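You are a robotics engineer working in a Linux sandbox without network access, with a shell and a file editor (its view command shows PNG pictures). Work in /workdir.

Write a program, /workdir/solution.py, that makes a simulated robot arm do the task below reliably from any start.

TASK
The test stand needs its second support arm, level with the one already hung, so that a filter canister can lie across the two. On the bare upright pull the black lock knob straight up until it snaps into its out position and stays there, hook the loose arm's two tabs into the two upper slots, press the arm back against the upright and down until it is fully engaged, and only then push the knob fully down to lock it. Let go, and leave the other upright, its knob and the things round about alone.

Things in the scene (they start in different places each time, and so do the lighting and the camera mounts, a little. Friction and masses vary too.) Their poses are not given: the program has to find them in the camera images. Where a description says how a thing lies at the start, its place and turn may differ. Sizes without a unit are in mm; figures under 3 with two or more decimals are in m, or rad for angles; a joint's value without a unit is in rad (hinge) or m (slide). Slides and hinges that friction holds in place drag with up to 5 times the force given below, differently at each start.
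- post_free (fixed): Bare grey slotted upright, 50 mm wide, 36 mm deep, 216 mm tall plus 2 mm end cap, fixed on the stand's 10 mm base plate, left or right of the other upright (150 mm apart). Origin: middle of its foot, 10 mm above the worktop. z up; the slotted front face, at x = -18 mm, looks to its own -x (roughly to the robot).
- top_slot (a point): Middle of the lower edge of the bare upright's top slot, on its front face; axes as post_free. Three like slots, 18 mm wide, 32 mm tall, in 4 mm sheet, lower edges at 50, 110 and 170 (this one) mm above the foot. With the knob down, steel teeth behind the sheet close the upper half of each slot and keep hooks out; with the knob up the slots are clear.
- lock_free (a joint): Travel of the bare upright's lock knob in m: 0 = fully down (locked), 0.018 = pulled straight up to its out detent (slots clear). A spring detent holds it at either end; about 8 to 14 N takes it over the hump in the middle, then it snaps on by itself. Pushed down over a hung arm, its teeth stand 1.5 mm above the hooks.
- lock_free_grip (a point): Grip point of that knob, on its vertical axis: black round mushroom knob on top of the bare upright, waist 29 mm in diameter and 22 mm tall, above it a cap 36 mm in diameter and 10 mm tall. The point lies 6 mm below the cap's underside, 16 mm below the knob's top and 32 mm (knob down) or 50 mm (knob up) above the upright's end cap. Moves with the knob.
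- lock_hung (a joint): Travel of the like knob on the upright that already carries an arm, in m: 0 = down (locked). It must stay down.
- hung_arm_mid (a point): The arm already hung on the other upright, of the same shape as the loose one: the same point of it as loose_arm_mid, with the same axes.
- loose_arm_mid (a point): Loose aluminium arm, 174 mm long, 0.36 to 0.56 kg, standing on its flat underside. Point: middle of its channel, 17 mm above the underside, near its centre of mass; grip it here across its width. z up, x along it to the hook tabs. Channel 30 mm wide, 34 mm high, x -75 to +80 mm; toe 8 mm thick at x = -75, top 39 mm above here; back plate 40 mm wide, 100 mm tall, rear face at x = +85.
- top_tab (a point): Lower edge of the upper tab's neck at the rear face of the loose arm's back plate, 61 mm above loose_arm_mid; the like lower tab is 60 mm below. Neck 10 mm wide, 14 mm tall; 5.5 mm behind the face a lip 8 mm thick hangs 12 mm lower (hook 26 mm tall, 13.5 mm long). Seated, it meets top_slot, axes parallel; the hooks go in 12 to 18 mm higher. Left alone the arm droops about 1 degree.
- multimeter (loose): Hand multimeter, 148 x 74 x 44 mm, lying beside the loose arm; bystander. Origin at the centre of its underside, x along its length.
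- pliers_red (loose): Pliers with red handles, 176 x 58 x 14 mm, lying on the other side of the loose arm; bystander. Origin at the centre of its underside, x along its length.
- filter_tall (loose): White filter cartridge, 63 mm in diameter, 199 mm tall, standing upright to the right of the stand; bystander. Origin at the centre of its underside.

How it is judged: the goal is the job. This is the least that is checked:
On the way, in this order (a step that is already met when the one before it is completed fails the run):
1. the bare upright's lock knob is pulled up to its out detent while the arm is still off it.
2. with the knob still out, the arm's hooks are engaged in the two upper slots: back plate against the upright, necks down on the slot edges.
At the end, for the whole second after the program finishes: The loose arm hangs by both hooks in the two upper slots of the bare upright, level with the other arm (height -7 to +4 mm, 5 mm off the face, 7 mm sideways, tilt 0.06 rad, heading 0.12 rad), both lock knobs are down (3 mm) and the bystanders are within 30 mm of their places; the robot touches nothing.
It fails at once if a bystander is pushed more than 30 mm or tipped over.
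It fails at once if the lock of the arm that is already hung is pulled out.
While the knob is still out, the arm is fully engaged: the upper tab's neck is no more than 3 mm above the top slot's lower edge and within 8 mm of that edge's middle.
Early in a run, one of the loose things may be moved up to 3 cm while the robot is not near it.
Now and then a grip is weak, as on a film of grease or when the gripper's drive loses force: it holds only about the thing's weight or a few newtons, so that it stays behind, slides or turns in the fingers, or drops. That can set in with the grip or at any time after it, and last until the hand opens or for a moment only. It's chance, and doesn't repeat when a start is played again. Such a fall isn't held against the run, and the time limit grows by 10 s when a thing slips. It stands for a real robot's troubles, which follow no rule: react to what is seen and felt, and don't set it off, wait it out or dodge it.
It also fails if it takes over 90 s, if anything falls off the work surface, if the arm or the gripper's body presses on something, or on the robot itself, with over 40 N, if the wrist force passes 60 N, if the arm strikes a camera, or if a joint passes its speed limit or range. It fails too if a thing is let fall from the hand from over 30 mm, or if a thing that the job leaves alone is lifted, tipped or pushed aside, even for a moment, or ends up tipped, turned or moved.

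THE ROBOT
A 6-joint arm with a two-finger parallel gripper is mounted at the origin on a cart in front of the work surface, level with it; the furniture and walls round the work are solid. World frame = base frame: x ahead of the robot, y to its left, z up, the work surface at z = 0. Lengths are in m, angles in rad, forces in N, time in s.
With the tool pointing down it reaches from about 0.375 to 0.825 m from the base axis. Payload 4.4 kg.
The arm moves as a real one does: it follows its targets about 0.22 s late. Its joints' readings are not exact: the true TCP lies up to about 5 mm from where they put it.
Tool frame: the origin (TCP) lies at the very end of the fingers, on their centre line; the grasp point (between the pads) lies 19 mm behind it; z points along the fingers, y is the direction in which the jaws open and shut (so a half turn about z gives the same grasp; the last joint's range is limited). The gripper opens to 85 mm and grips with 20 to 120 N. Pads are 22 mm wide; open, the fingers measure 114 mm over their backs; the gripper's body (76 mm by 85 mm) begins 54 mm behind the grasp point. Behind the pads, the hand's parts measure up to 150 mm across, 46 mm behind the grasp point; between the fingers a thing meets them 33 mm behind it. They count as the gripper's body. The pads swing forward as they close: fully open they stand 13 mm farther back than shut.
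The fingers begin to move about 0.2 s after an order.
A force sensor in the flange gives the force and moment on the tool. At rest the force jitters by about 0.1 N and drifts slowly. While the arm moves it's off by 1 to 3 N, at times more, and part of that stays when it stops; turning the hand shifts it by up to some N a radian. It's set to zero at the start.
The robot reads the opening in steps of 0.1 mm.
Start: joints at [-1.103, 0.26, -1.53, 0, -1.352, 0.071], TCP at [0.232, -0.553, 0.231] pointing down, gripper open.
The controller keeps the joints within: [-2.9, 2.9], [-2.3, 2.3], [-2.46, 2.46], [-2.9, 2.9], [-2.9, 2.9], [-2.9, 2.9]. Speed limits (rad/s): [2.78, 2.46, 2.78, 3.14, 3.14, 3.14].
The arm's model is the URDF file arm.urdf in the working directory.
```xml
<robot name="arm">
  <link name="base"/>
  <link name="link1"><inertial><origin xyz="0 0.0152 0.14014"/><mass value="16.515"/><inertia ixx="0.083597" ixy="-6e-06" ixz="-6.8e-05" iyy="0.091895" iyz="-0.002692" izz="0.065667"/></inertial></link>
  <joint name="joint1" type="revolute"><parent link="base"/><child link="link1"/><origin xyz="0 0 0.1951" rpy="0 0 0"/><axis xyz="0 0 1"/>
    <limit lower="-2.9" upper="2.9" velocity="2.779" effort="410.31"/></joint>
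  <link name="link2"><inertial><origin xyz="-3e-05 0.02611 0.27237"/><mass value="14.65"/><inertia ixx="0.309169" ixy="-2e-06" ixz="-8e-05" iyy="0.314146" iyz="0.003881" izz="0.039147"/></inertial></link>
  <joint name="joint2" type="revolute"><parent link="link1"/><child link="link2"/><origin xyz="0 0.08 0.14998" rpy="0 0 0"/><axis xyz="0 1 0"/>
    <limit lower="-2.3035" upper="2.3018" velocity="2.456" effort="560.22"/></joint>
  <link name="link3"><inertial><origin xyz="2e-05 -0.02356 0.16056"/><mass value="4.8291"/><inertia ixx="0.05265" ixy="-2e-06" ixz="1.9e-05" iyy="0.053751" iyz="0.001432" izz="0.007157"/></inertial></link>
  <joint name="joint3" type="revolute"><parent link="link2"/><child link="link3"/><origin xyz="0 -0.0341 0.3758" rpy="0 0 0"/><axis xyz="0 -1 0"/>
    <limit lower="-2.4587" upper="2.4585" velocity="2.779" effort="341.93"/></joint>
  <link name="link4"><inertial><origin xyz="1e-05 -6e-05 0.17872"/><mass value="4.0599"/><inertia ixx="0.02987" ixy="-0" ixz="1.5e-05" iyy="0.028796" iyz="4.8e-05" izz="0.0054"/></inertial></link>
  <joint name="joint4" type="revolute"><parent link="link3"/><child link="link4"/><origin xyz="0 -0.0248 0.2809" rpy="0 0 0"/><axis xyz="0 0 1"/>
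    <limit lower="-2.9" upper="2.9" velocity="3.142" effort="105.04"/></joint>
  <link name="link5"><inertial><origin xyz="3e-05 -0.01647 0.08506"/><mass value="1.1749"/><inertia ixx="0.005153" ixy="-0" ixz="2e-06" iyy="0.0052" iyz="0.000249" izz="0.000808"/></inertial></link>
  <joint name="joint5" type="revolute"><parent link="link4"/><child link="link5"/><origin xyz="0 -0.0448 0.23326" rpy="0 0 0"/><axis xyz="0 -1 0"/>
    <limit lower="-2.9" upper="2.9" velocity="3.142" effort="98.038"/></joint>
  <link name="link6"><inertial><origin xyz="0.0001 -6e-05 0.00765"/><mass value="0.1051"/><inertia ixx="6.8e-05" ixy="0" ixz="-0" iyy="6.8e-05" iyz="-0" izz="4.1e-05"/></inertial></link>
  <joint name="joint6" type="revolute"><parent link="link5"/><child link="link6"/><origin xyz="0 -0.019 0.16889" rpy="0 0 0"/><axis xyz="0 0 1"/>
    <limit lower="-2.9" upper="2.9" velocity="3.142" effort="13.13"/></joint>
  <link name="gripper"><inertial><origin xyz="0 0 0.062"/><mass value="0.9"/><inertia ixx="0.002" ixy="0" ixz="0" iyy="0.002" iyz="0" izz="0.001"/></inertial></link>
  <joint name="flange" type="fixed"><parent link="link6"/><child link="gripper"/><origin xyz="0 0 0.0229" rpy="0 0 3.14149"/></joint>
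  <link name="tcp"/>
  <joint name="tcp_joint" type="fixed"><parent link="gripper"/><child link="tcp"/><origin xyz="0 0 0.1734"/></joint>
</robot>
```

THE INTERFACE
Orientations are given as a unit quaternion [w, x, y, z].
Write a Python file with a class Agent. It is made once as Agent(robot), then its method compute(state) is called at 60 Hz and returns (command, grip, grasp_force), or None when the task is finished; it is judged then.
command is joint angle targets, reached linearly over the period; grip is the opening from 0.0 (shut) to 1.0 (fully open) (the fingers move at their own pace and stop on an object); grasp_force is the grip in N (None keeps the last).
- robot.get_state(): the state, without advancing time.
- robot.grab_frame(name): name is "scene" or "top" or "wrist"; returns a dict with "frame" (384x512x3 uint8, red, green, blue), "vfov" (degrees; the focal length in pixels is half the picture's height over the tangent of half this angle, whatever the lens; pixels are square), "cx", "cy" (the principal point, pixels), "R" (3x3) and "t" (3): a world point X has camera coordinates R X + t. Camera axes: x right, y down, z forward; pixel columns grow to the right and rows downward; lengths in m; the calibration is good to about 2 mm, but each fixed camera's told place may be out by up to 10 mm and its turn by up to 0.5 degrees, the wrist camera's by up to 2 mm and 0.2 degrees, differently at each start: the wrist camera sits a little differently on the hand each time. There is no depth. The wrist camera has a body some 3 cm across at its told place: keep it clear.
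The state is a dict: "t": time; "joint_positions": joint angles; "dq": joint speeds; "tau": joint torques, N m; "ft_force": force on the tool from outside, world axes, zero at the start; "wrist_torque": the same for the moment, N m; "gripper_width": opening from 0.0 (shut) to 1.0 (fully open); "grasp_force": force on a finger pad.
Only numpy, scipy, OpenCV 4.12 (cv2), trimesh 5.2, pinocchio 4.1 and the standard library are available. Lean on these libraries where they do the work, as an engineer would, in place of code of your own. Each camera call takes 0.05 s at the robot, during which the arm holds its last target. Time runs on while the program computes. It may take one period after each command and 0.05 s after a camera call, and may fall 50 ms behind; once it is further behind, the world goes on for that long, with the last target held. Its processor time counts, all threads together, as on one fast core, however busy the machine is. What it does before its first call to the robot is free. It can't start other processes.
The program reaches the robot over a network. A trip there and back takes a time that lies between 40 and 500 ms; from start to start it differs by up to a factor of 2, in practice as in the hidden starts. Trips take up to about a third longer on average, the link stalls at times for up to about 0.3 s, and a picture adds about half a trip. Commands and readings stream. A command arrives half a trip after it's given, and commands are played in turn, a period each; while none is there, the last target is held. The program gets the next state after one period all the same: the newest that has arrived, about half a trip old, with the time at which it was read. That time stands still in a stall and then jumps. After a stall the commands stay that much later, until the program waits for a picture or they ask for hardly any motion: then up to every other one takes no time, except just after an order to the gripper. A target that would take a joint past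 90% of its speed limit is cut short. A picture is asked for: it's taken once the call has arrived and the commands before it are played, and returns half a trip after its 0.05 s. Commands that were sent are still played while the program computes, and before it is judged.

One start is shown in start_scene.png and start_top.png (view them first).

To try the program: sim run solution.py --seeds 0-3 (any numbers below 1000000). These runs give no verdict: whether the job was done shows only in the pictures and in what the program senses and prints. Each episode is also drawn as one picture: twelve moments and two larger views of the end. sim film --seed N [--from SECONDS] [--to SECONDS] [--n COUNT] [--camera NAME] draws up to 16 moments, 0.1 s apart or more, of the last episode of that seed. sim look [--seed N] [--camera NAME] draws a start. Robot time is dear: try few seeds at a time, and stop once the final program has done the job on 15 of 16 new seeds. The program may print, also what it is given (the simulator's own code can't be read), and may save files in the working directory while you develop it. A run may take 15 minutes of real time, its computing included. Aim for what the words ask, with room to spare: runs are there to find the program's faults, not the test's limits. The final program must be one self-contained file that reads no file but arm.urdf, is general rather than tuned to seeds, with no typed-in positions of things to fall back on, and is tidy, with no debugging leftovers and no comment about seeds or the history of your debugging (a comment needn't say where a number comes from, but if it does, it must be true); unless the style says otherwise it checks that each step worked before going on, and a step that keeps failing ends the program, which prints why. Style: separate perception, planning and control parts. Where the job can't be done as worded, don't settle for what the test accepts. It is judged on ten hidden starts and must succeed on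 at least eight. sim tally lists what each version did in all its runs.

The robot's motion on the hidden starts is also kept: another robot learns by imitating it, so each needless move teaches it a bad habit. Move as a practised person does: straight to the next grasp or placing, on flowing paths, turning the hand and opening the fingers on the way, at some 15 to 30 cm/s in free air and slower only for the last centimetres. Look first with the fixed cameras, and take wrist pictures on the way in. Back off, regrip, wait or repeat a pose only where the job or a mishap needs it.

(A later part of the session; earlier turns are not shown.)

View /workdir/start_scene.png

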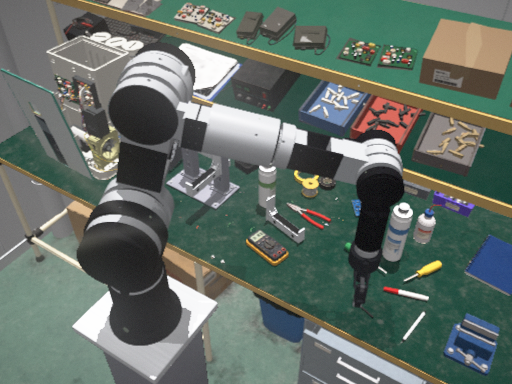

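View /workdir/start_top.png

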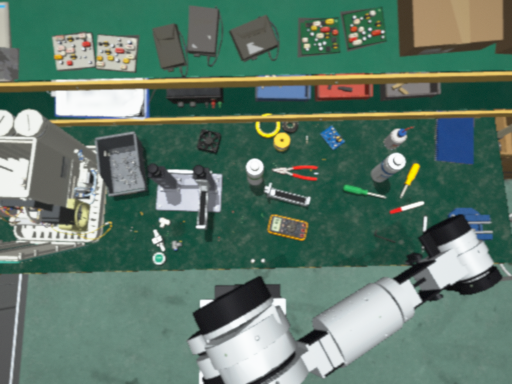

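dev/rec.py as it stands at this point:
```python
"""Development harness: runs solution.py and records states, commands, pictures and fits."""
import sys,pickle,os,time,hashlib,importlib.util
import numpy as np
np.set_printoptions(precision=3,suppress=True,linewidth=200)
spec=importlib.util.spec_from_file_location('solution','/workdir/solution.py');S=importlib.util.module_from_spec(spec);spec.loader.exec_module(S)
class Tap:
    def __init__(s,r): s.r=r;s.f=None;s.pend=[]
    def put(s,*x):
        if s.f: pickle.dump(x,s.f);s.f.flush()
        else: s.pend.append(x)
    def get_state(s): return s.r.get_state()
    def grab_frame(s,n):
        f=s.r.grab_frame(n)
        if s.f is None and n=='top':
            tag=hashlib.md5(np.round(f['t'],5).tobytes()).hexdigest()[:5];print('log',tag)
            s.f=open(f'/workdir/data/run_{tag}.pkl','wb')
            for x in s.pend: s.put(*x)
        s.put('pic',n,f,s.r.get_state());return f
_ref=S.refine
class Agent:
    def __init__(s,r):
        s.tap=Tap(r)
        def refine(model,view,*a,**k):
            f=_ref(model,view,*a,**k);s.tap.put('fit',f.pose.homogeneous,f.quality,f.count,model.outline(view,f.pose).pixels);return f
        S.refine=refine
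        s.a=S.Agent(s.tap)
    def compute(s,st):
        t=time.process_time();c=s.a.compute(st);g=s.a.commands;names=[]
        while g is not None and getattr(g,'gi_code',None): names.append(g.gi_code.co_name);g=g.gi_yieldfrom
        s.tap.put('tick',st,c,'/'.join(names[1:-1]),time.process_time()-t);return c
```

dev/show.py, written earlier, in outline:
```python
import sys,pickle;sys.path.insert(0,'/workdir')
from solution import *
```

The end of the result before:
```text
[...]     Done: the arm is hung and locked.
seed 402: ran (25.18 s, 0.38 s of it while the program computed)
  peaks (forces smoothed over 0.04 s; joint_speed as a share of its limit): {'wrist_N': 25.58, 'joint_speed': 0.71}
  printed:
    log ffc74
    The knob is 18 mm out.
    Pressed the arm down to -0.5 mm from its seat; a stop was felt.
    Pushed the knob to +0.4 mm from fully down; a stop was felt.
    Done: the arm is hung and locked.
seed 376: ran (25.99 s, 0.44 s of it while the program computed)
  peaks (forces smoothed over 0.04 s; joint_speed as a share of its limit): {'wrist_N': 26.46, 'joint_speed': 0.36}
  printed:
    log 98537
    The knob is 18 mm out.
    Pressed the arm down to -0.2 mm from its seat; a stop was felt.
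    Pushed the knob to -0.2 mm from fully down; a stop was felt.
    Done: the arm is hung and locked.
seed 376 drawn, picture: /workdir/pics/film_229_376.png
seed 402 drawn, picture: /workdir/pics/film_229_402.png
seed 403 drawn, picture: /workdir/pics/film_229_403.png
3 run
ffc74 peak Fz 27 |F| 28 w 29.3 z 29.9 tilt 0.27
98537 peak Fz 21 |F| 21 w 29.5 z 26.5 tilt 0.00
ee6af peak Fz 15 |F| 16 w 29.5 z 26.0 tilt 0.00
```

```bash
cd /workdir && python dev/show.py ee6af 22.5 25.6 5 | grep press_knob | cut -c1-150; cp solution.py dev/v4.py; sim run solution.py --seeds 500-507 | grep -v drawn
```

```text
21.45 press_knob/approach/until [0.496 0.268 0.151 3.319 0.003] [ 7.5  2.6 70.6] F [10.5  1.5  0.4] M [ 0.06 -0.47  0.02] w 54.0 g 0 cpu 25
22.50 press_knob/approach/until [ 0.573  0.284  0.336  3.244 -0.012] [ 20.9   3.1 -11.7] F [ 9.9  1.  -0.1] M [ 0.06 -0.49 -0.01] w 0.0 g 0 cpu 0
22.58 press_knob/approach/until [ 0.583  0.286  0.337  3.239 -0.01 ] [ 11.1   1.3 -18.4] F [ 9.9 -0.1  0.4] M [ 0.01 -0.5   0.  ] w 0.0 g 0 cpu 0
22.66 press_knob/approach/until [ 0.589  0.287  0.334  3.239 -0.008] [  5.2   0.3 -19.8] F [10.4  0.6  0.6] M [ 0.03 -0.49  0.  ] w 0.0 g 0 cpu 1
22.75 press_knob/approach/until [0.591 0.286 0.328 3.239 0.   ] [  3.4   0.9 -16.4] F [10.7  0.4 -0.9] M [ 0.02 -0.48 -0.01] w 0.0 g 0 cpu 0
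22.83 press_knob/approach/until [0.592 0.286 0.325 3.239 0.001] [  2.    0.6 -16.3] F [10.   0.2  0.2] M [ 0.03 -0.47  0.01] w 0.0 g 0 cpu 0
22.88 press_knob/push [ 0.594  0.287  0.324  3.239 -0.003] [  0.5  -0.1 -16.9] F [10.5  0.5 -0. ] M [ 0.04 -0.5   0.01] w 0.0 g 0 cpu 1
22.92 press_knob/push [ 0.594  0.287  0.323  3.24  -0.005] [  0.   -0.4 -17.1] F [10.5  0.6  0.5] M [ 0.02 -0.48  0.02] w 0.0 g 0 cpu 0
23.00 press_knob/push [ 0.594  0.287  0.319  3.24  -0.006] [ -0.1  -0.4 -16.4] F [10.  -0.2 -0.4] M [ 0.01 -0.47  0.01] w 0.0 g 0 cpu 0
23.08 press_knob/push [ 0.594  0.287  0.315  3.24  -0.005] [  0.2  -0.1 -14.4] F [10.4  2.3 11.1] M [ 0.38 -0.58  0.01] w 0.0 g 5 cpu 0
23.11 press_knob [ 0.594  0.287  0.314  3.24  -0.005] [  0.1  -0.1 -14. ] F [10.6  3.   7.9] M [ 0.45 -0.56  0.02] w 0.0 g 4 cpu 0
23.11 press_knob [ 0.594  0.287  0.314  3.24  -0.005] [  0.1  -0.1 -14. ] F [10.6  3.   7.9] M [ 0.45 -0.56  0.02] w 0.0 g 4 cpu 0
23.27 press_knob/push [ 0.594  0.287  0.307  3.24  -0.003] [ 0.1 -0.1 -7.5] F [11.5  2.3  2.8] M [ 0.39 -0.73  0.01] w 0.0 g 1 cpu 0
23.33 press_knob/push [ 0.594  0.287  0.305  3.24  -0.002] [ 0.2 -0.1 -5.7] F [11.5  0.9  0.5] M [ 0.13 -0.68 -0.  ] w 0.0 g 1 cpu 1
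23.41 press_knob/push [ 0.594  0.287  0.303  3.24  -0.001] [ 0.5  0.  -4.2] F [11.1  0.3 -0.1] M [ 0.03 -0.51  0.  ] w 0.0 g 0 cpu 0
23.49 press_knob/push [0.594 0.287 0.301 3.241 0.   ] [ 0.4  0.  -3.1] F [10.8  0.2 -0.2] M [ 0.   -0.49  0.  ] w 0.0 g 0 cpu 0
23.58 press_knob/push [0.594 0.287 0.3   3.241 0.   ] [ 0.2 -0.1 -2.6] F [10.3  0.8  0.2] M [ 0.03 -0.49  0.01] w 0.0 g 0 cpu 0
23.67 press_knob/push [ 0.594  0.287  0.3    3.24  -0.   ] [ 0.   0.  -2.4] F [10.1  0.8  0.2] M [ 0.04 -0.49 -0.  ] w 0.0 g 0 cpu 1
23.75 press_knob/push [ 0.595  0.287  0.299  3.24  -0.   ] [-0.2  0.3 -2.5] F [10.1  1.1  0.4] M [ 0.05 -0.47  0.  ] w 0.0 g 0 cpu 0
23.83 press_knob/push [ 0.595  0.287  0.299  3.24  -0.   ] [-0.2  0.4 -2.5] F [10.3  0.8  0.2] M [ 0.05 -0.49  0.01] w 0.0 g 0 cpu 0
23.90 press_knob/approach/until [ 0.595  0.287  0.298  3.24  -0.001] [-0.2  0.4  0. ] F [9.7 1.  7.4] M [ 0.1  -0.31 -0.  ] w 0.0 g 3 cpu 1
23.92 press_knob/approach/until [ 0.595  0.287  0.298  3.24  -0.001] [-0.2  0.4  0.1] F [ 9.   0.9 10.5] M [ 0.07 -0.25 -0.01] w 0.0 g 5 cpu 0
24.00 press_knob/approach/until [ 0.595  0.287  0.298  3.24  -0.001] [-0.3  0.4  1.6] F [ 6.5 -0.1 14.8] M [-0.12  0.2   0.  ] w 0.0 g 7 cpu 0
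24.07 press_knob/approach/until [ 0.595  0.287  0.298  3.24  -0.001] [-0.3  0.4  7.8] F [ 4.5 -1.  15.3] M [-0.32  0.65 -0.01] w 0.0 g 8 cpu 0
24.17 press_knob/approach/until [ 0.595  0.287  0.298  3.24  -0.001] [-0.3  0.4 18.9] F [ 4.  -1.3 15.4] M [-0.36  0.72 -0.01] w 0.0 g 8 cpu 0
24.25 press_knob/approach/until [ 0.595  0.287  0.298  3.24  -0.001] [-0.3  0.4 31.3] F [ 3.9 -1.4 15.6] M [-0.36  0.73 -0.  ] w 0.0 g 8 cpu 0
24.33 press_knob/approach/until [ 0.595  0.287  0.298  3.24  -0.001] [-0.3  0.4 42.3] F [ 6.4 -0.2 14.4] M [-0.16  0.29 -0.02] w 0.0 g 7 cpu 0
24.42 press_knob/approach/until [0.593 0.286 0.3   3.24  0.005] [ 1.6  1.4 46.8] F [ 9.6  0.3 -0.6] M [ 0.03 -0.46  0.01] w 0.0 g 0 cpu 1
24.44 press_knob/approach/until [0.592 0.285 0.302 3.24  0.008] [ 2.3  1.9 46.6] F [ 9.7  0.4 -0.6] M [ 0.04 -0.47  0.  ] w 0.0 g 0 cpu 0
24.44 press_knob/approach/until [0.592 0.285 0.302 3.24  0.008] [ 2.3  1.9 46.7] F [ 9.7  0.4 -0.6] M [ 0.04 -0.47  0.  ] w 0.0 g 0 cpu 0
24.67 press_knob/approach/until [0.596 0.287 0.333 3.24  0.001] [-1.4 -0.2 15.3] F [10.3  0.2  1. ] M [ 0.02 -0.46  0.01] w 0.0 g 0 cpu 0
seed 500: ran (25.37 s, 0.23 s of it while the program computed)
  peaks (forces smoothed over 0.04 s; joint_speed as a share of its limit): {'wrist_N': 29.11, 'joint_speed': 0.65}
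  printed:
    The knob is 19 mm out.
    Pressed the arm down to -0.6 mm from its seat; a stop was felt.
    Pushed the knob to +0.2 mm from fully down; a stop was felt.
    Done: the arm is hung and locked.
seed 501: ran (26.6 s, 0.38 s of it while the program computed)
  peaks (forces smoothed over 0.04 s; joint_speed as a share of its limit): {'wrist_N': 31.25, 'joint_speed': 0.34}
  printed:
    The knob is 17 mm out.
    Pressed the arm down to +0.3 mm from its seat; a stop was felt.
    Pushed the knob to -0.5 mm from fully down; a stop was felt.
    Done: the arm is hung and locked.
seed 502: ran (27.49 s, 0.43 s of it while the program computed)
  peaks (forces smoothed over 0.04 s; joint_speed as a share of its limit): {'wrist_N': 29.09, 'joint_speed': 0.62}
  printed:
    The knob is 18 mm out.
    The arm has slid 7 mm and turned 0.00 rad in the fingers.
    The arm has slid 7 mm and turned 0.01 rad in the fingers.
    Pressed the arm down to +0.7 mm from its seat; a stop was felt.
    Pushed the knob to +0.5 mm from fully down; a stop was felt.
    Done: the arm is hung and locked.
seed 503: ran (26.16 s, 0.62 s of it while the program computed)
  peaks (forces smoothed over 0.04 s; joint_speed as a share of its limit): {'wrist_N': 24.94, 'joint_speed': 0.28}
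  printed:
    The knob is 18 mm out.
    Pressed the arm down to -0.7 mm from its seat; a stop was felt.
    Pushed the knob to +0.5 mm from fully down; a stop was felt.
    Done: the arm is hung and locked.
seed 504: ran (24.54 s, 0.27 s of it while the program computed)
  peaks (forces smoothed over 0.04 s; joint_speed as a share of its limit): {'wrist_N': 25.57, 'joint_speed': 0.26}
  printed:
    The knob is 18 mm out.
    Pressed the arm down to -0.9 mm from its seat; a stop was felt.
    Pushed the knob to +0.4 mm from fully down; a stop was felt.
    Done: the arm is hung and locked.
seed 505: ran (29.87 s, 0.35 s of it while the program computed)
  peaks (forces smoothed over 0.04 s; joint_speed as a share of its limit): {'wrist_N': 28.92, 'joint_speed': 0.42}
  printed:
    The knob is 18 mm out.
    The arm has slid 2 mm and turned 0.00 rad in the fingers.
    Pressed the arm down to -3.4 mm from its seat; a stop was felt.
    Pushed the knob to -0.2 mm from fully down; a stop was felt.
    Done: the arm is hung and locked.
seed 506: ran (23.92 s, 0.33 s of it while the program computed)
  peaks (forces smoothed over 0.04 s; joint_speed as a share of its limit): {'wrist_N': 32.36, 'joint_speed': 0.23}
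  printed:
    The knob is 18 mm out.
    Pressed the arm down to -0.5 mm from its seat; a stop was felt.
    Pushed the knob to +0.3 mm from fully down; a stop was felt.
    Done: the arm is hung and locked.
seed 507: ran (26.82 s, 0.36 s of it while the program computed)
  peaks (forces smoothed over 0.04 s; joint_speed as a share of its limit): {'wrist_N': 26.42, 'joint_speed': 0.48}
  printed:
    The knob is 17 mm out.
    The arm has slid 2 mm and turned 0.00 rad in the fingers.
    Pressed the arm down to -2.9 mm from its seat; a stop was felt.
    Pushed the knob to -0.5 mm from fully down; a stop was felt.
    Done: the arm is hung and locked.
8 run
```

```bash
cd /workdir && sim run dev/rec.py --seeds 505,507 | grep -v drawn | tee /tmp/o; for tag in $(grep -o 'log [0-9a-f]*' /tmp/o | cut -d' ' -f2); do python dev/show.py $tag | sed -n '/pick/,/let_go/p' | cut -c1-190; cp pics/m.png pics/m_$tag.png; done
```

```text
seed 505: ran (29.17 s, 0.27 s of it while the program computed)
  peaks (forces smoothed over 0.04 s; joint_speed as a share of its limit): {'wrist_N': 28.92, 'joint_speed': 0.42}
  printed:
    log aa3de
    The knob is 18 mm out.
    The arm has slid 2 mm and turned 0.00 rad in the fingers.
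    Pressed the arm down to -2.0 mm from its seat; a stop was felt.
    Pushed the knob to -0.1 mm from fully down; a stop was felt.
    Done: the arm is hung and locked.
seed 507: ran (26.82 s, 0.3 s of it while the program computed)
  peaks (forces smoothed over 0.04 s; joint_speed as a share of its limit): {'wrist_N': 25.93, 'joint_speed': 0.48}
  printed:
    log cdf1c
    The knob is 17 mm out.
    The arm has slid 2 mm and turned 0.01 rad in the fingers.
    Pressed the arm down to -3.2 mm from its seat; a stop was felt.
    Pushed the knob to -0.4 mm from fully down; a stop was felt.
    Done: the arm is hung and locked.
2 run
8.21 hang_arm/bring_arm/pick/approach/until [ 0.623  0.218  0.292 -0.201  0.298] [ 0.   1.3 -0.8] F [-2.7 -0.8 -1.8] M [-0.03  0.23  0.06] w 44.4 g 0 cpu 161
  PIC 5 wrist 11.2833
     fit [ 0.449 -0.293  0.016] [-0.    -0.001  2.224] 0.86 291
11.16 hang_arm/bring_arm/pick/approach/until [ 0.43  -0.23   0.159 -0.875  0.027] [  3.5 -51.  -54.6] F [-0.5 -0.2 -0.3] M [-0.    0.02  0.02] w 54.0 g 0 cpu 54
12.50 hang_arm/bring_arm/pick/grip/until [ 0.451 -0.293  0.031 -0.918  0.005] [-2.9  1.5 -6.5] F [-0.9  0.6 -1.4] M [-0.02  0.01  0.03] w 49.0 g 0 cpu 0
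  PIC 6 wrist 13.1583
     fit [ 0.45  -0.294  0.018] [ 0.001 -0.007  2.228] 0.96 115
12.99 hang_arm/bring_arm/carry/until [ 0.447 -0.291  0.024 -0.918 -0.003] [ 0.6 -0.4  1.4] F [ 1.9 -0.2 14. ] M [ 0.04 -0.53  0.  ] w 29.5 g 33 cpu 114
  PIC 7 wrist 13.8333
     fit [ 0.447 -0.292  0.045] [ 0.003 -0.013  2.243] 0.95 115
13.70 hang_arm/bring_arm/carry/approach/until [ 0.444 -0.289  0.041 -0.914 -0.008] [-5.4  4.9 51.1] F [-1.   0.2 -5.3] M [-0.03  0.    0.01] w 29.5 g 32 cpu 19
  PIC 8 wrist 16.7667
     fit [0.482 0.239 0.144] [-0.004  0.002 -0.212] 0.81 116
16.47 hang_arm/bring_arm/hook/until [ 0.473  0.226  0.181  2.887 -0.   ] [ 20.6  19.9 -40. ] F [ 1.5 -3.4 -4.2] M [ 0.08 -0.03  0.04] w 28.8 g 81 cpu 24
17.62 hang_arm/bring_arm/hook/push [ 0.507  0.245  0.139  2.939 -0.002] [ 3.5 -2.   1.2] F [ 0.4 -4.5 -4.8] M [0.01 0.   0.02] w 28.8 g 81 cpu 1
  PIC 9 wrist 19.875
     fit [0.526 0.239 0.133] [-0.001 -0.002 -0.198] 0.83 116
19.74 hang_arm/bring_arm/hook/press_down/push [ 0.531  0.238  0.141  2.939 -0.001] [ 0.3 -0.  -0.4] F [-5.1 -2.9 -4.9] M [0.16 0.63 0.1 ] w 28.8 g 81 cpu 19
23.48 hang_arm/let_go/release/until [0.531 0.238 0.126 2.94  0.001] [-2.3 -0.6 -1.7] F [-10.1  -1.6   7.4] M [0.28 1.29 0.04] w 28.8 g 82 cpu 0
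7.52 hang_arm/bring_arm/pick/approach/until [ 0.617  0.051  0.293 -0.193  0.296] [ 0.3  0.5 -0.7] F [ 0.7  0.6 -0.1] M [ 0.04  0.22 -0.01] w 43.0 g 0 cpu 233
  PIC 5 wrist 10.2583
     fit [ 0.461 -0.292  0.017] [-0.001 -0.001  2.942] 0.92 247
10.06 hang_arm/bring_arm/pick/approach/until [ 0.461 -0.224  0.161 -0.199  0.042] [ -6.5 -55.7 -63. ] F [-0.4  1.5 -0.3] M [-0.01  0.06 -0.02] w 54.0 g 0 cpu 57
11.18 hang_arm/bring_arm/pick/grip/until [ 0.461 -0.292  0.032 -0.199  0.002] [-2.8  1.2 -7.3] F [-0.1  0.5 -0.1] M [-0.03 -0.01 -0.01] w 49.0 g 0 cpu 0
  PIC 6 wrist 11.85
     fit [ 0.46  -0.292  0.019] [ 0.001 -0.011  2.945] 0.94 111
11.64 hang_arm/bring_arm/carry/until [ 0.458 -0.292  0.026 -0.199  0.001] [-0.7  0.5 -1. ] F [ 3.9  2.6 15.4] M [ 0.52 -0.7  -0.02] w 29.5 g 33 cpu 45
  PIC 7 wrist 12.575
     fit [ 0.456 -0.289  0.046] [-0.002 -0.023  2.973] 0.95 111
12.43 hang_arm/bring_arm/carry/approach/until [ 0.454 -0.289  0.041 -0.194 -0.011] [ 3.2 20.8 42.6] F [ 0.5  0.3 -6. ] M [-0.01  0.   -0.01] w 29.3 g 32 cpu 23
  PIC 8 wrist 14.575
     fit [0.471 0.053 0.135] [ 0.004 -0.023 -0.246] 0.82 112
14.39 hang_arm/bring_arm/hook/until [ 0.466  0.035  0.14   2.81  -0.01 ] [19.3 41.9  3.1] F [-1.2  1.3 -5. ] M [0.04 0.02 0.01] w 28.6 g 81 cpu 20
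15.49 hang_arm/bring_arm/hook/push [ 0.501  0.075  0.142  2.953 -0.002] [ 4.7 -1.3  1.3] F [-2.1  1.3 -5.2] M [-0.03 -0.02  0.02] w 28.6 g 81 cpu 1
15.64 hang_arm/bring_arm/hook [ 0.503  0.074  0.143  2.952 -0.004] [ 4.3 -1.  -0.2] F [-1.5  0.3 -4.9] M [ 0.01 -0.01  0.  ] w 28.6 g 81 cpu 0
15.91 hang_arm/bring_arm/hook/push [ 0.506  0.074  0.143  2.952 -0.004] [ 1.4 -0.3 -0.2] F [-1.2  0.4 -5.1] M [ 0.01 -0.03  0.01] w 28.6 g 81 cpu 0
  PIC 9 wrist 18.0333
     fit [0.521 0.07  0.134] [-0.002 -0.005 -0.185] 0.81 112
17.76 hang_arm/bring_arm/hook/press_down/push [ 0.523  0.07   0.143  2.952 -0.003] [ 0.3  0.  -0.4] F [-7.6  3.1 -4.6] M [ 0.34  0.77 -0.01] w 28.6 g 81 cpu 20
  PIC 10 wrist 20.9667
     fit [0.519 0.07  0.119] [ 0.006 -0.02  -0.187] 0.65 116
     fit [0.521 0.07  0.118] [ 0.006 -0.012 -0.187] 0.82 112
20.83 hang_arm/let_go/release/until [ 0.523  0.069  0.128  2.951 -0.001] [ 0.4 -0.3 -1.6] F [-2.2  0.1  5.9] M [-0.31 -0.69 -0.09] w 28.6 g 83 cpu 61
```

```bash
cd /workdir && cmp solution.py dev/v4.py; sim run solution.py --seeds 508-515
```

```text
seed 508: ran (26.59 s, 0.44 s of it while the program computed)
  peaks (forces smoothed over 0.04 s; joint_speed as a share of its limit): {'wrist_N': 22.27, 'joint_speed': 0.37}
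  printed:
    The knob is 19 mm out.
    Pressed the arm down to +0.1 mm from its seat; a stop was felt.
    Pushed the knob to +0.1 mm from fully down; a stop was felt.
    Done: the arm is hung and locked.
seed 509: ran (32.76 s, 0.43 s of it while the program computed)
  peaks (forces smoothed over 0.04 s; joint_speed as a share of its limit): {'wrist_N': 27.19, 'joint_speed': 0.4}
  printed:
    The knob is 18 mm out.
    The arm has slid 31 mm and turned 0.01 rad in the fingers.
    Setting the arm down to grip it again: the grip does not bear its weight.
    Lost the arm: it has left the fingers.
    The arm has slid 2 mm and turned 0.00 rad in the fingers.
    Pressed the arm down to -2.6 mm from its seat; a stop was felt.
    Pushed the knob to -0.2 mm from fully down; a stop was felt.
    Done: the arm is hung and locked.
seed 510: ran (23.34 s, 0.39 s of it while the program computed)
  peaks (forces smoothed over 0.04 s; joint_speed as a share of its limit): {'wrist_N': 28.82, 'joint_speed': 0.39}
  printed:
    The knob is 18 mm out.
    Pressed the arm down to -0.8 mm from its seat; a stop was felt.
    Pushed the knob to -0.2 mm from fully down; a stop was felt.
    Done: the arm is hung and locked.
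seed 511: ran (36.63 s, 0.48 s of it while the program computed)
  peaks (forces smoothed over 0.04 s; joint_speed as a share of its limit): {'wrist_N': 28.44, 'joint_speed': 0.68}
  printed:
    The knob is 18 mm out.
    The arm has slid 25 mm and turned 0.01 rad in the fingers.
    Setting the arm down to grip it again: the grip does not bear its weight.
    Lost the arm: it has left the fingers.
    The arm has slid 2 mm and turned 0.01 rad in the fingers.
    The hooks did not engage; backing off.
    The arm has slid 4 mm and turned 0.01 rad in the fingers.
    The arm has slid 4 mm and turned 0.01 rad in the fingers.
    The arm has slid 4 mm and turned 0.02 rad in the fingers.
    Pressed the arm down to -2.5 mm from its seat; a stop was felt.
    Pushed the knob to +0.3 mm from fully down; a stop was felt.
    Done: the arm is hung and locked.
seed 512: ran (25.72 s, 0.47 s of it while the program computed)
  peaks (forces smoothed over 0.04 s; joint_speed as a share of its limit): {'wrist_N': 44.76, 'joint_speed': 0.32}
  printed:
    The knob is 19 mm out.
    Pressed the arm down to -0.4 mm from its seat; a stop was felt.
    Pushed the knob to +0.1 mm from fully down; a stop was felt.
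    Done: the arm is hung and locked.
seed 513: ran (26.93 s, 0.28 s of it while the program computed)
  peaks (forces smoothed over 0.04 s; joint_speed as a share of its limit): {'wrist_N': 36.91, 'joint_speed': 0.64}
  printed:
    The knob is 18 mm out.
    Pressed the arm down to -0.9 mm from its seat; a stop was felt.
    Pushed the knob to +0.1 mm from fully down; a stop was felt.
    Done: the arm is hung and locked.
seed 514: ran (24.97 s, 0.26 s of it while the program computed)
  peaks (forces smoothed over 0.04 s; joint_speed as a share of its limit): {'wrist_N': 34.22, 'joint_speed': 0.7}
  printed:
    The knob is 18 mm out.
    Pressed the arm down to -0.6 mm from its seat; a stop was felt.
    Pushed the knob to +0.6 mm from fully down; a stop was felt.
    Done: the arm is hung and locked.
seed 515: ran (25.71 s, 0.25 s of it while the program computed)
  peaks (forces smoothed over 0.04 s; joint_speed as a share of its limit): {'wrist_N': 30.58, 'joint_speed': 0.47}
  printed:
    The knob is 18 mm out.
    Pressed the arm down to -1.3 mm from its seat; a stop was felt.
    Pushed the knob to -0.8 mm from fully down; a stop was felt.
    Done: the arm is hung and locked.
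seed 508 drawn, picture: /workdir/pics/film_247_508.png
seed 509 drawn, picture: /workdir/pics/film_247_509.png
seed 510 drawn, picture: /workdir/pics/film_247_510.png
seed 511 drawn, picture: /workdir/pics/film_247_511.png
seed 512 drawn, picture: /workdir/pics/film_247_512.png
seed 513 drawn, picture: /workdir/pics/film_247_513.png
seed 514 drawn, picture: /workdir/pics/film_247_514.png
seed 515 drawn, picture: /workdir/pics/film_247_515.png
8 run
```

View /workdir/pics/film_247_511.png

```bash
cd /workdir && sim run dev/rec.py --seeds 509,511 | grep -v drawn; cat > dev/sstat.py <<'E'
import sys,glob,os;sys.path.insert(0,'/workdir/dev');from show import *
K=Kinematics()
for f in sorted(glob.glob('/workdir/data/run_*.pkl'),key=os.path.getmtime):
    tag=f[-9:-4];L=load(tag);ph='';ev=[];mount=None
    for e in L:
        if e[0]=='tick': ph=e[3]
        elif e[0]=='pic':
            C=pin.SE3(np.array(e[2]['R']),np.array(e[2]['t']));ev.append([e[1],ph,C,None])
        elif e[0]=='fit' and ev and (ev[-1][3] is None or e[2]>ev[-1][3][1]): ev[-1][3]=(pin.SE3(e[1]),e[2],e[3])
    i=[k for k,v in enumerate(ev) if 'pick/grip' in v[1] and v[3]]
    if not i: continue
    ref=ev[i[0]][2]*ev[i[0]][3][0];out=[]
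    for v in ev[i[0]+1:i[0]+4]:
        if v[3]:
            d=ref.actInv(v[2]*v[3][0]);out.append('x%5.1f z%5.1f p%6.3f hk%5.1f q%.2f'%(d.translation[0]*1e3,d.translation[2]*1e3,pin.rpy.matrixToRpy(d.rotation)[1],(apply(d,Planner.HOOKS)-Planner.HOOKS)[2]*1e3,v[3][1]))
    print(tag,'A' if ref.rotation[1,0]>0 else 'B','q%.2f'%ev[i[0]][3][1],' | '.join(out))
E
python dev/sstat.py
```

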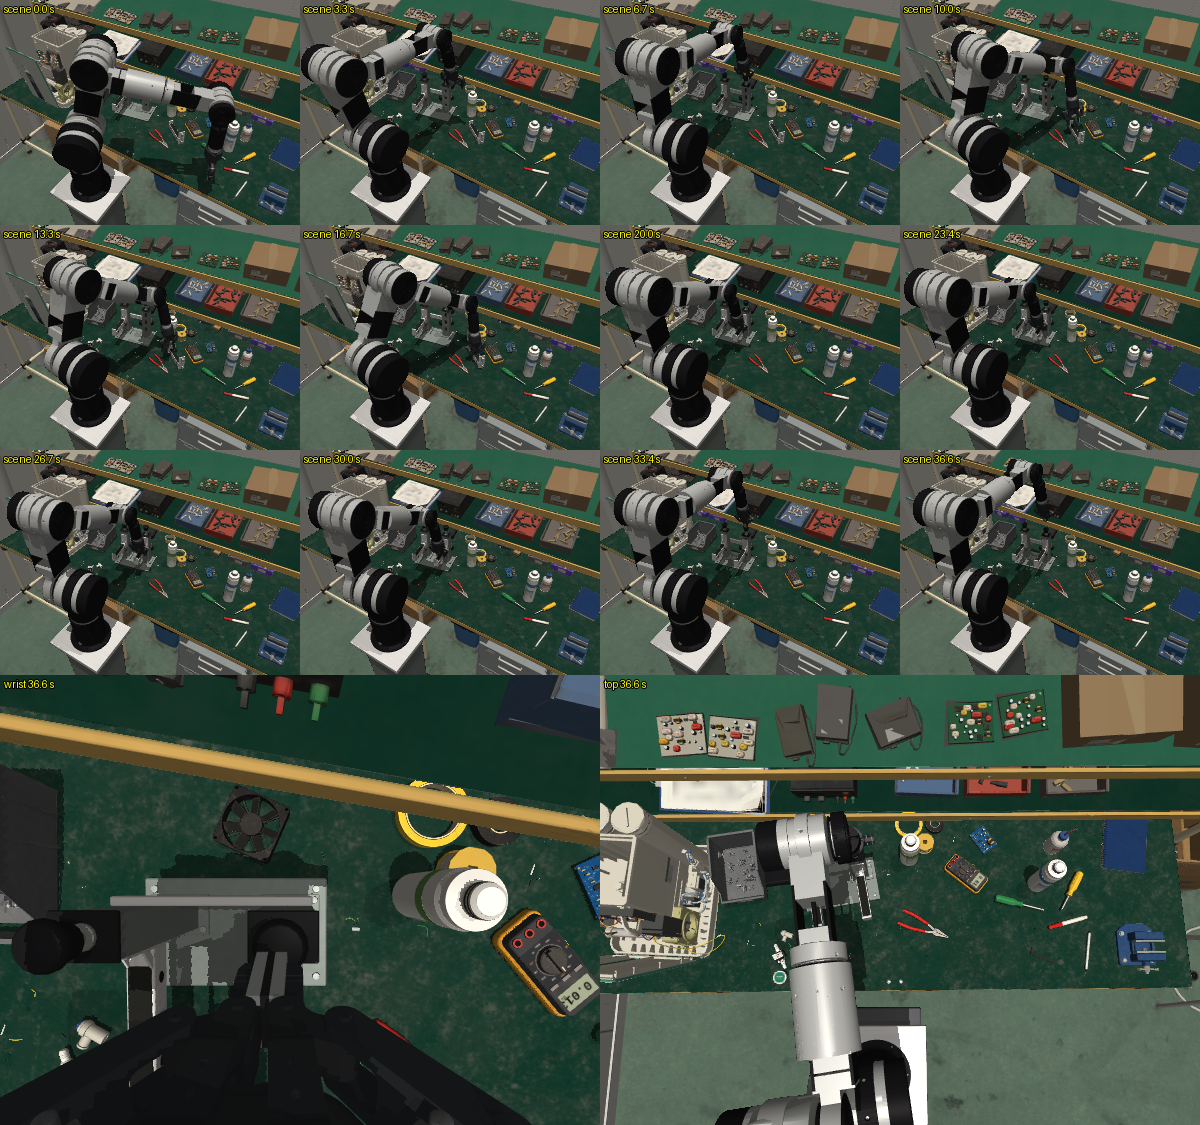

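```text
seed 509: ran (29.32 s, 0.47 s of it while the program computed)
  peaks (forces smoothed over 0.04 s; joint_speed as a share of its limit): {'wrist_N': 28.45, 'joint_speed': 0.4}
  printed:
    log 0029f
    The knob is 18 mm out.
    The arm has slid 2 mm and turned 0.01 rad in the fingers.
    The arm has slid 3 mm and turned 0.01 rad in the fingers.
    Pressed the arm down to -3.6 mm from its seat; a stop was felt.
    Pushed the knob to -0.4 mm from fully down; a stop was felt.
    Done: the arm is hung and locked.
seed 511: stopped at 27.12 s: the force at the wrist passed 60 N (27.12 s, 0.38 s of it while the program computed)
  peaks (forces smoothed over 0.04 s; joint_speed as a share of its limit): {'wrist_N': 60.02, 'joint_speed': 0.66}
  printed:
    log f600b
    The knob is 18 mm out.
    The arm has slid 2 mm and turned 0.00 rad in the fingers.
    The hooks did not engage; backing off.
    The arm has slid 3 mm and turned 0.00 rad in the fingers.
    The arm has slid 3 mm and turned 0.01 rad in the fingers.
    The hooks did not engage; backing off.
    The arm has slid 3 mm and turned 0.00 rad in the fingers.
    The arm has slid 3 mm and turned 0.01 rad in the fingers.
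    The hooks did not engage; backing off.
    The arm has slid 3 mm and turned 0.00 rad in the fingers.
    The arm has slid 3 mm and turned 0.01 rad in the fingers.
    The hooks did not engage; backing off.
    The arm has slid 3 mm and turned 0.00 rad in the fingers.
    The arm has slid 3 mm and turned 0.01 rad in the fingers.
2 run
fa6a1 B q0.82 
6d226 B q0.77 x -0.0 z  0.0 p-0.002 hk  0.2 q0.81 | x  0.0 z -4.9 p-0.004 hk -4.6 q0.80 | x  0.4 z-45.7 p-0.029 hk-43.1 q0.80
327c3 B q0.88 x -0.1 z -0.1 p 0.002 hk -0.2 q0.88 | x 92.9 z-300.7 p-0.045 hk-332.1 q0.63 | x 97.7 z-297.6 p-0.042 hk-329.1 q0.49
64d7d B q0.84 x  3.6 z-23.7 p 0.009 hk-24.5 q0.83 | x -5.5 z-120.1 p 0.014 hk-121.3 q0.97 | x -6.8 z-127.7 p 0.018 hk-129.3 q0.97
f61d8 B q0.87 x  0.0 z -0.1 p-0.001 hk  0.0 q0.87 | x -0.1 z -0.1 p 0.001 hk -0.3 q0.82 | x  0.0 z -0.2 p-0.001 hk -0.1 q0.78
27082 B q0.91 x 23.0 z-86.1 p-0.022 hk-84.1 q0.69 | x 50.5 z-296.8 p-0.065 hk-291.0 q0.98 | x -6.4 z-101.6 p 0.017 hk-103.2 q0.84
802b9 A q0.85 x  0.5 z  0.8 p-0.015 hk  2.2 q0.85 | x -1.5 z-89.4 p 0.024 hk-91.6 q0.93 | x -1.7 z-96.3 p 0.025 hk-98.5 q0.92
c6a9f A q0.82 x  0.0 z -0.1 p-0.001 hk -0.1 q0.82 | x  0.1 z -0.0 p-0.005 hk  0.4 q0.83 | x -0.6 z-49.5 p-0.019 hk-47.7 q0.79
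5be57 B q0.85 x  0.1 z -0.1 p-0.001 hk  0.1 q0.85 | x  0.1 z -0.2 p 0.001 hk -0.3 q0.85 | x -1.1 z-62.5 p-0.016 hk-61.1 q0.86
0cbeb B q0.86 x  0.0 z  0.0 p-0.002 hk  0.2 q0.85 | x  0.1 z -0.2 p-0.001 hk -0.2 q0.79 | x -0.2 z-51.4 p-0.019 hk-49.7 q0.82
56d72 B q0.86 x  0.0 z -0.1 p-0.001 hk  0.1 q0.88 | x  0.2 z -0.2 p-0.003 hk  0.1 q0.87 | x 13.9 z-49.8 p-0.014 hk-48.6 q0.19
74eeb B q0.91 x -0.1 z  0.4 p 0.005 hk -0.0 q0.89 | x  0.1 z -0.2 p 0.001 hk -0.4 q0.81 | x -1.7 z-63.4 p-0.025 hk-61.1 q0.83
32dd2 B q0.85 x  0.1 z -0.1 p-0.004 hk  0.2 q0.85 | x -0.3 z  0.2 p 0.002 hk  0.0 q0.87 | x  0.5 z-47.5 p-0.024 hk-45.4 q0.88
bef0e B q0.87 x  0.0 z  0.1 p-0.004 hk  0.5 q0.86 | x  0.1 z -0.3 p 0.001 hk -0.3 q0.78 | x  0.1 z-62.9 p-0.031 hk-60.2 q0.83
fa1c7 B q0.93 x  0.1 z -0.3 p-0.002 hk -0.2 q0.92 | x  0.0 z -0.1 p 0.001 hk -0.2 q0.85 | x  1.0 z-52.6 p-0.027 hk-50.2 q0.80
01d6f B q0.84 x  0.1 z -0.0 p-0.002 hk  0.1 q0.85 | x  0.2 z -0.2 p-0.001 hk -0.1 q0.79 | x -1.2 z-66.1 p-0.008 hk-65.4 q0.81
f6d70 A q0.84 x  0.1 z -0.1 p-0.001 hk  0.1 q0.88 | x -0.1 z -0.7 p 0.006 hk -1.2 q0.75 | x -0.0 z -1.8 p-0.001 hk -1.7 q0.81
9f288 B q0.89 x  0.0 z -0.0 p-0.001 hk  0.0 q0.92 | x  0.1 z  0.2 p-0.000 hk  0.2 q0.87 | x -0.0 z -0.9 p-0.000 hk -0.9 q0.81
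16567 B q0.94 x  0.1 z -0.0 p-0.002 hk  0.1 q0.95 | x  0.1 z -0.4 p 0.000 hk -0.4 q0.81 | x -0.1 z -1.6 p-0.001 hk -1.5 q0.78
ffc74 B q0.87 x  0.1 z  0.0 p-0.002 hk  0.2 q0.87 | x -0.1 z -0.0 p-0.001 hk  0.1 q0.77 | x -0.1 z -0.5 p 0.000 hk -0.5 q0.68
98537 A q0.95 x  0.2 z -0.0 p-0.002 hk  0.2 q0.96 | x -0.0 z -1.6 p 0.004 hk -2.0 q0.84 | x -0.1 z -1.8 p-0.006 hk -1.3 q0.82
ee6af A q0.90 x -0.0 z -0.1 p 0.000 hk -0.1 q0.88 | x  0.1 z -0.2 p-0.005 hk  0.2 q0.79 | x -0.3 z  0.1 p-0.001 hk  0.2 q0.77
cdf1c A q0.94 x  0.1 z -0.1 p-0.003 hk  0.2 q0.95 | x  0.0 z -1.8 p 0.002 hk -2.0 q0.82 | x -0.2 z -2.1 p 0.006 hk -2.6 q0.81
aa3de A q0.96 x  0.1 z  0.0 p-0.001 hk  0.2 q0.95 | x -0.2 z -1.5 p 0.003 hk -1.7 q0.81 | x -0.4 z -2.1 p 0.002 hk -2.2 q0.83
0029f A q0.96 x -0.0 z -0.3 p 0.001 hk -0.4 q0.96 | x -0.2 z -1.9 p 0.005 hk -2.4 q0.79 | x -0.3 z -2.6 p 0.005 hk -3.1 q0.80
f600b B q0.91 x  0.1 z -0.1 p-0.002 hk  0.1 q0.92 | x -0.5 z -1.3 p 0.015 hk -2.6 q0.86 | x -0.4 z -2.3 p-0.004 hk -1.9 q0.72
```

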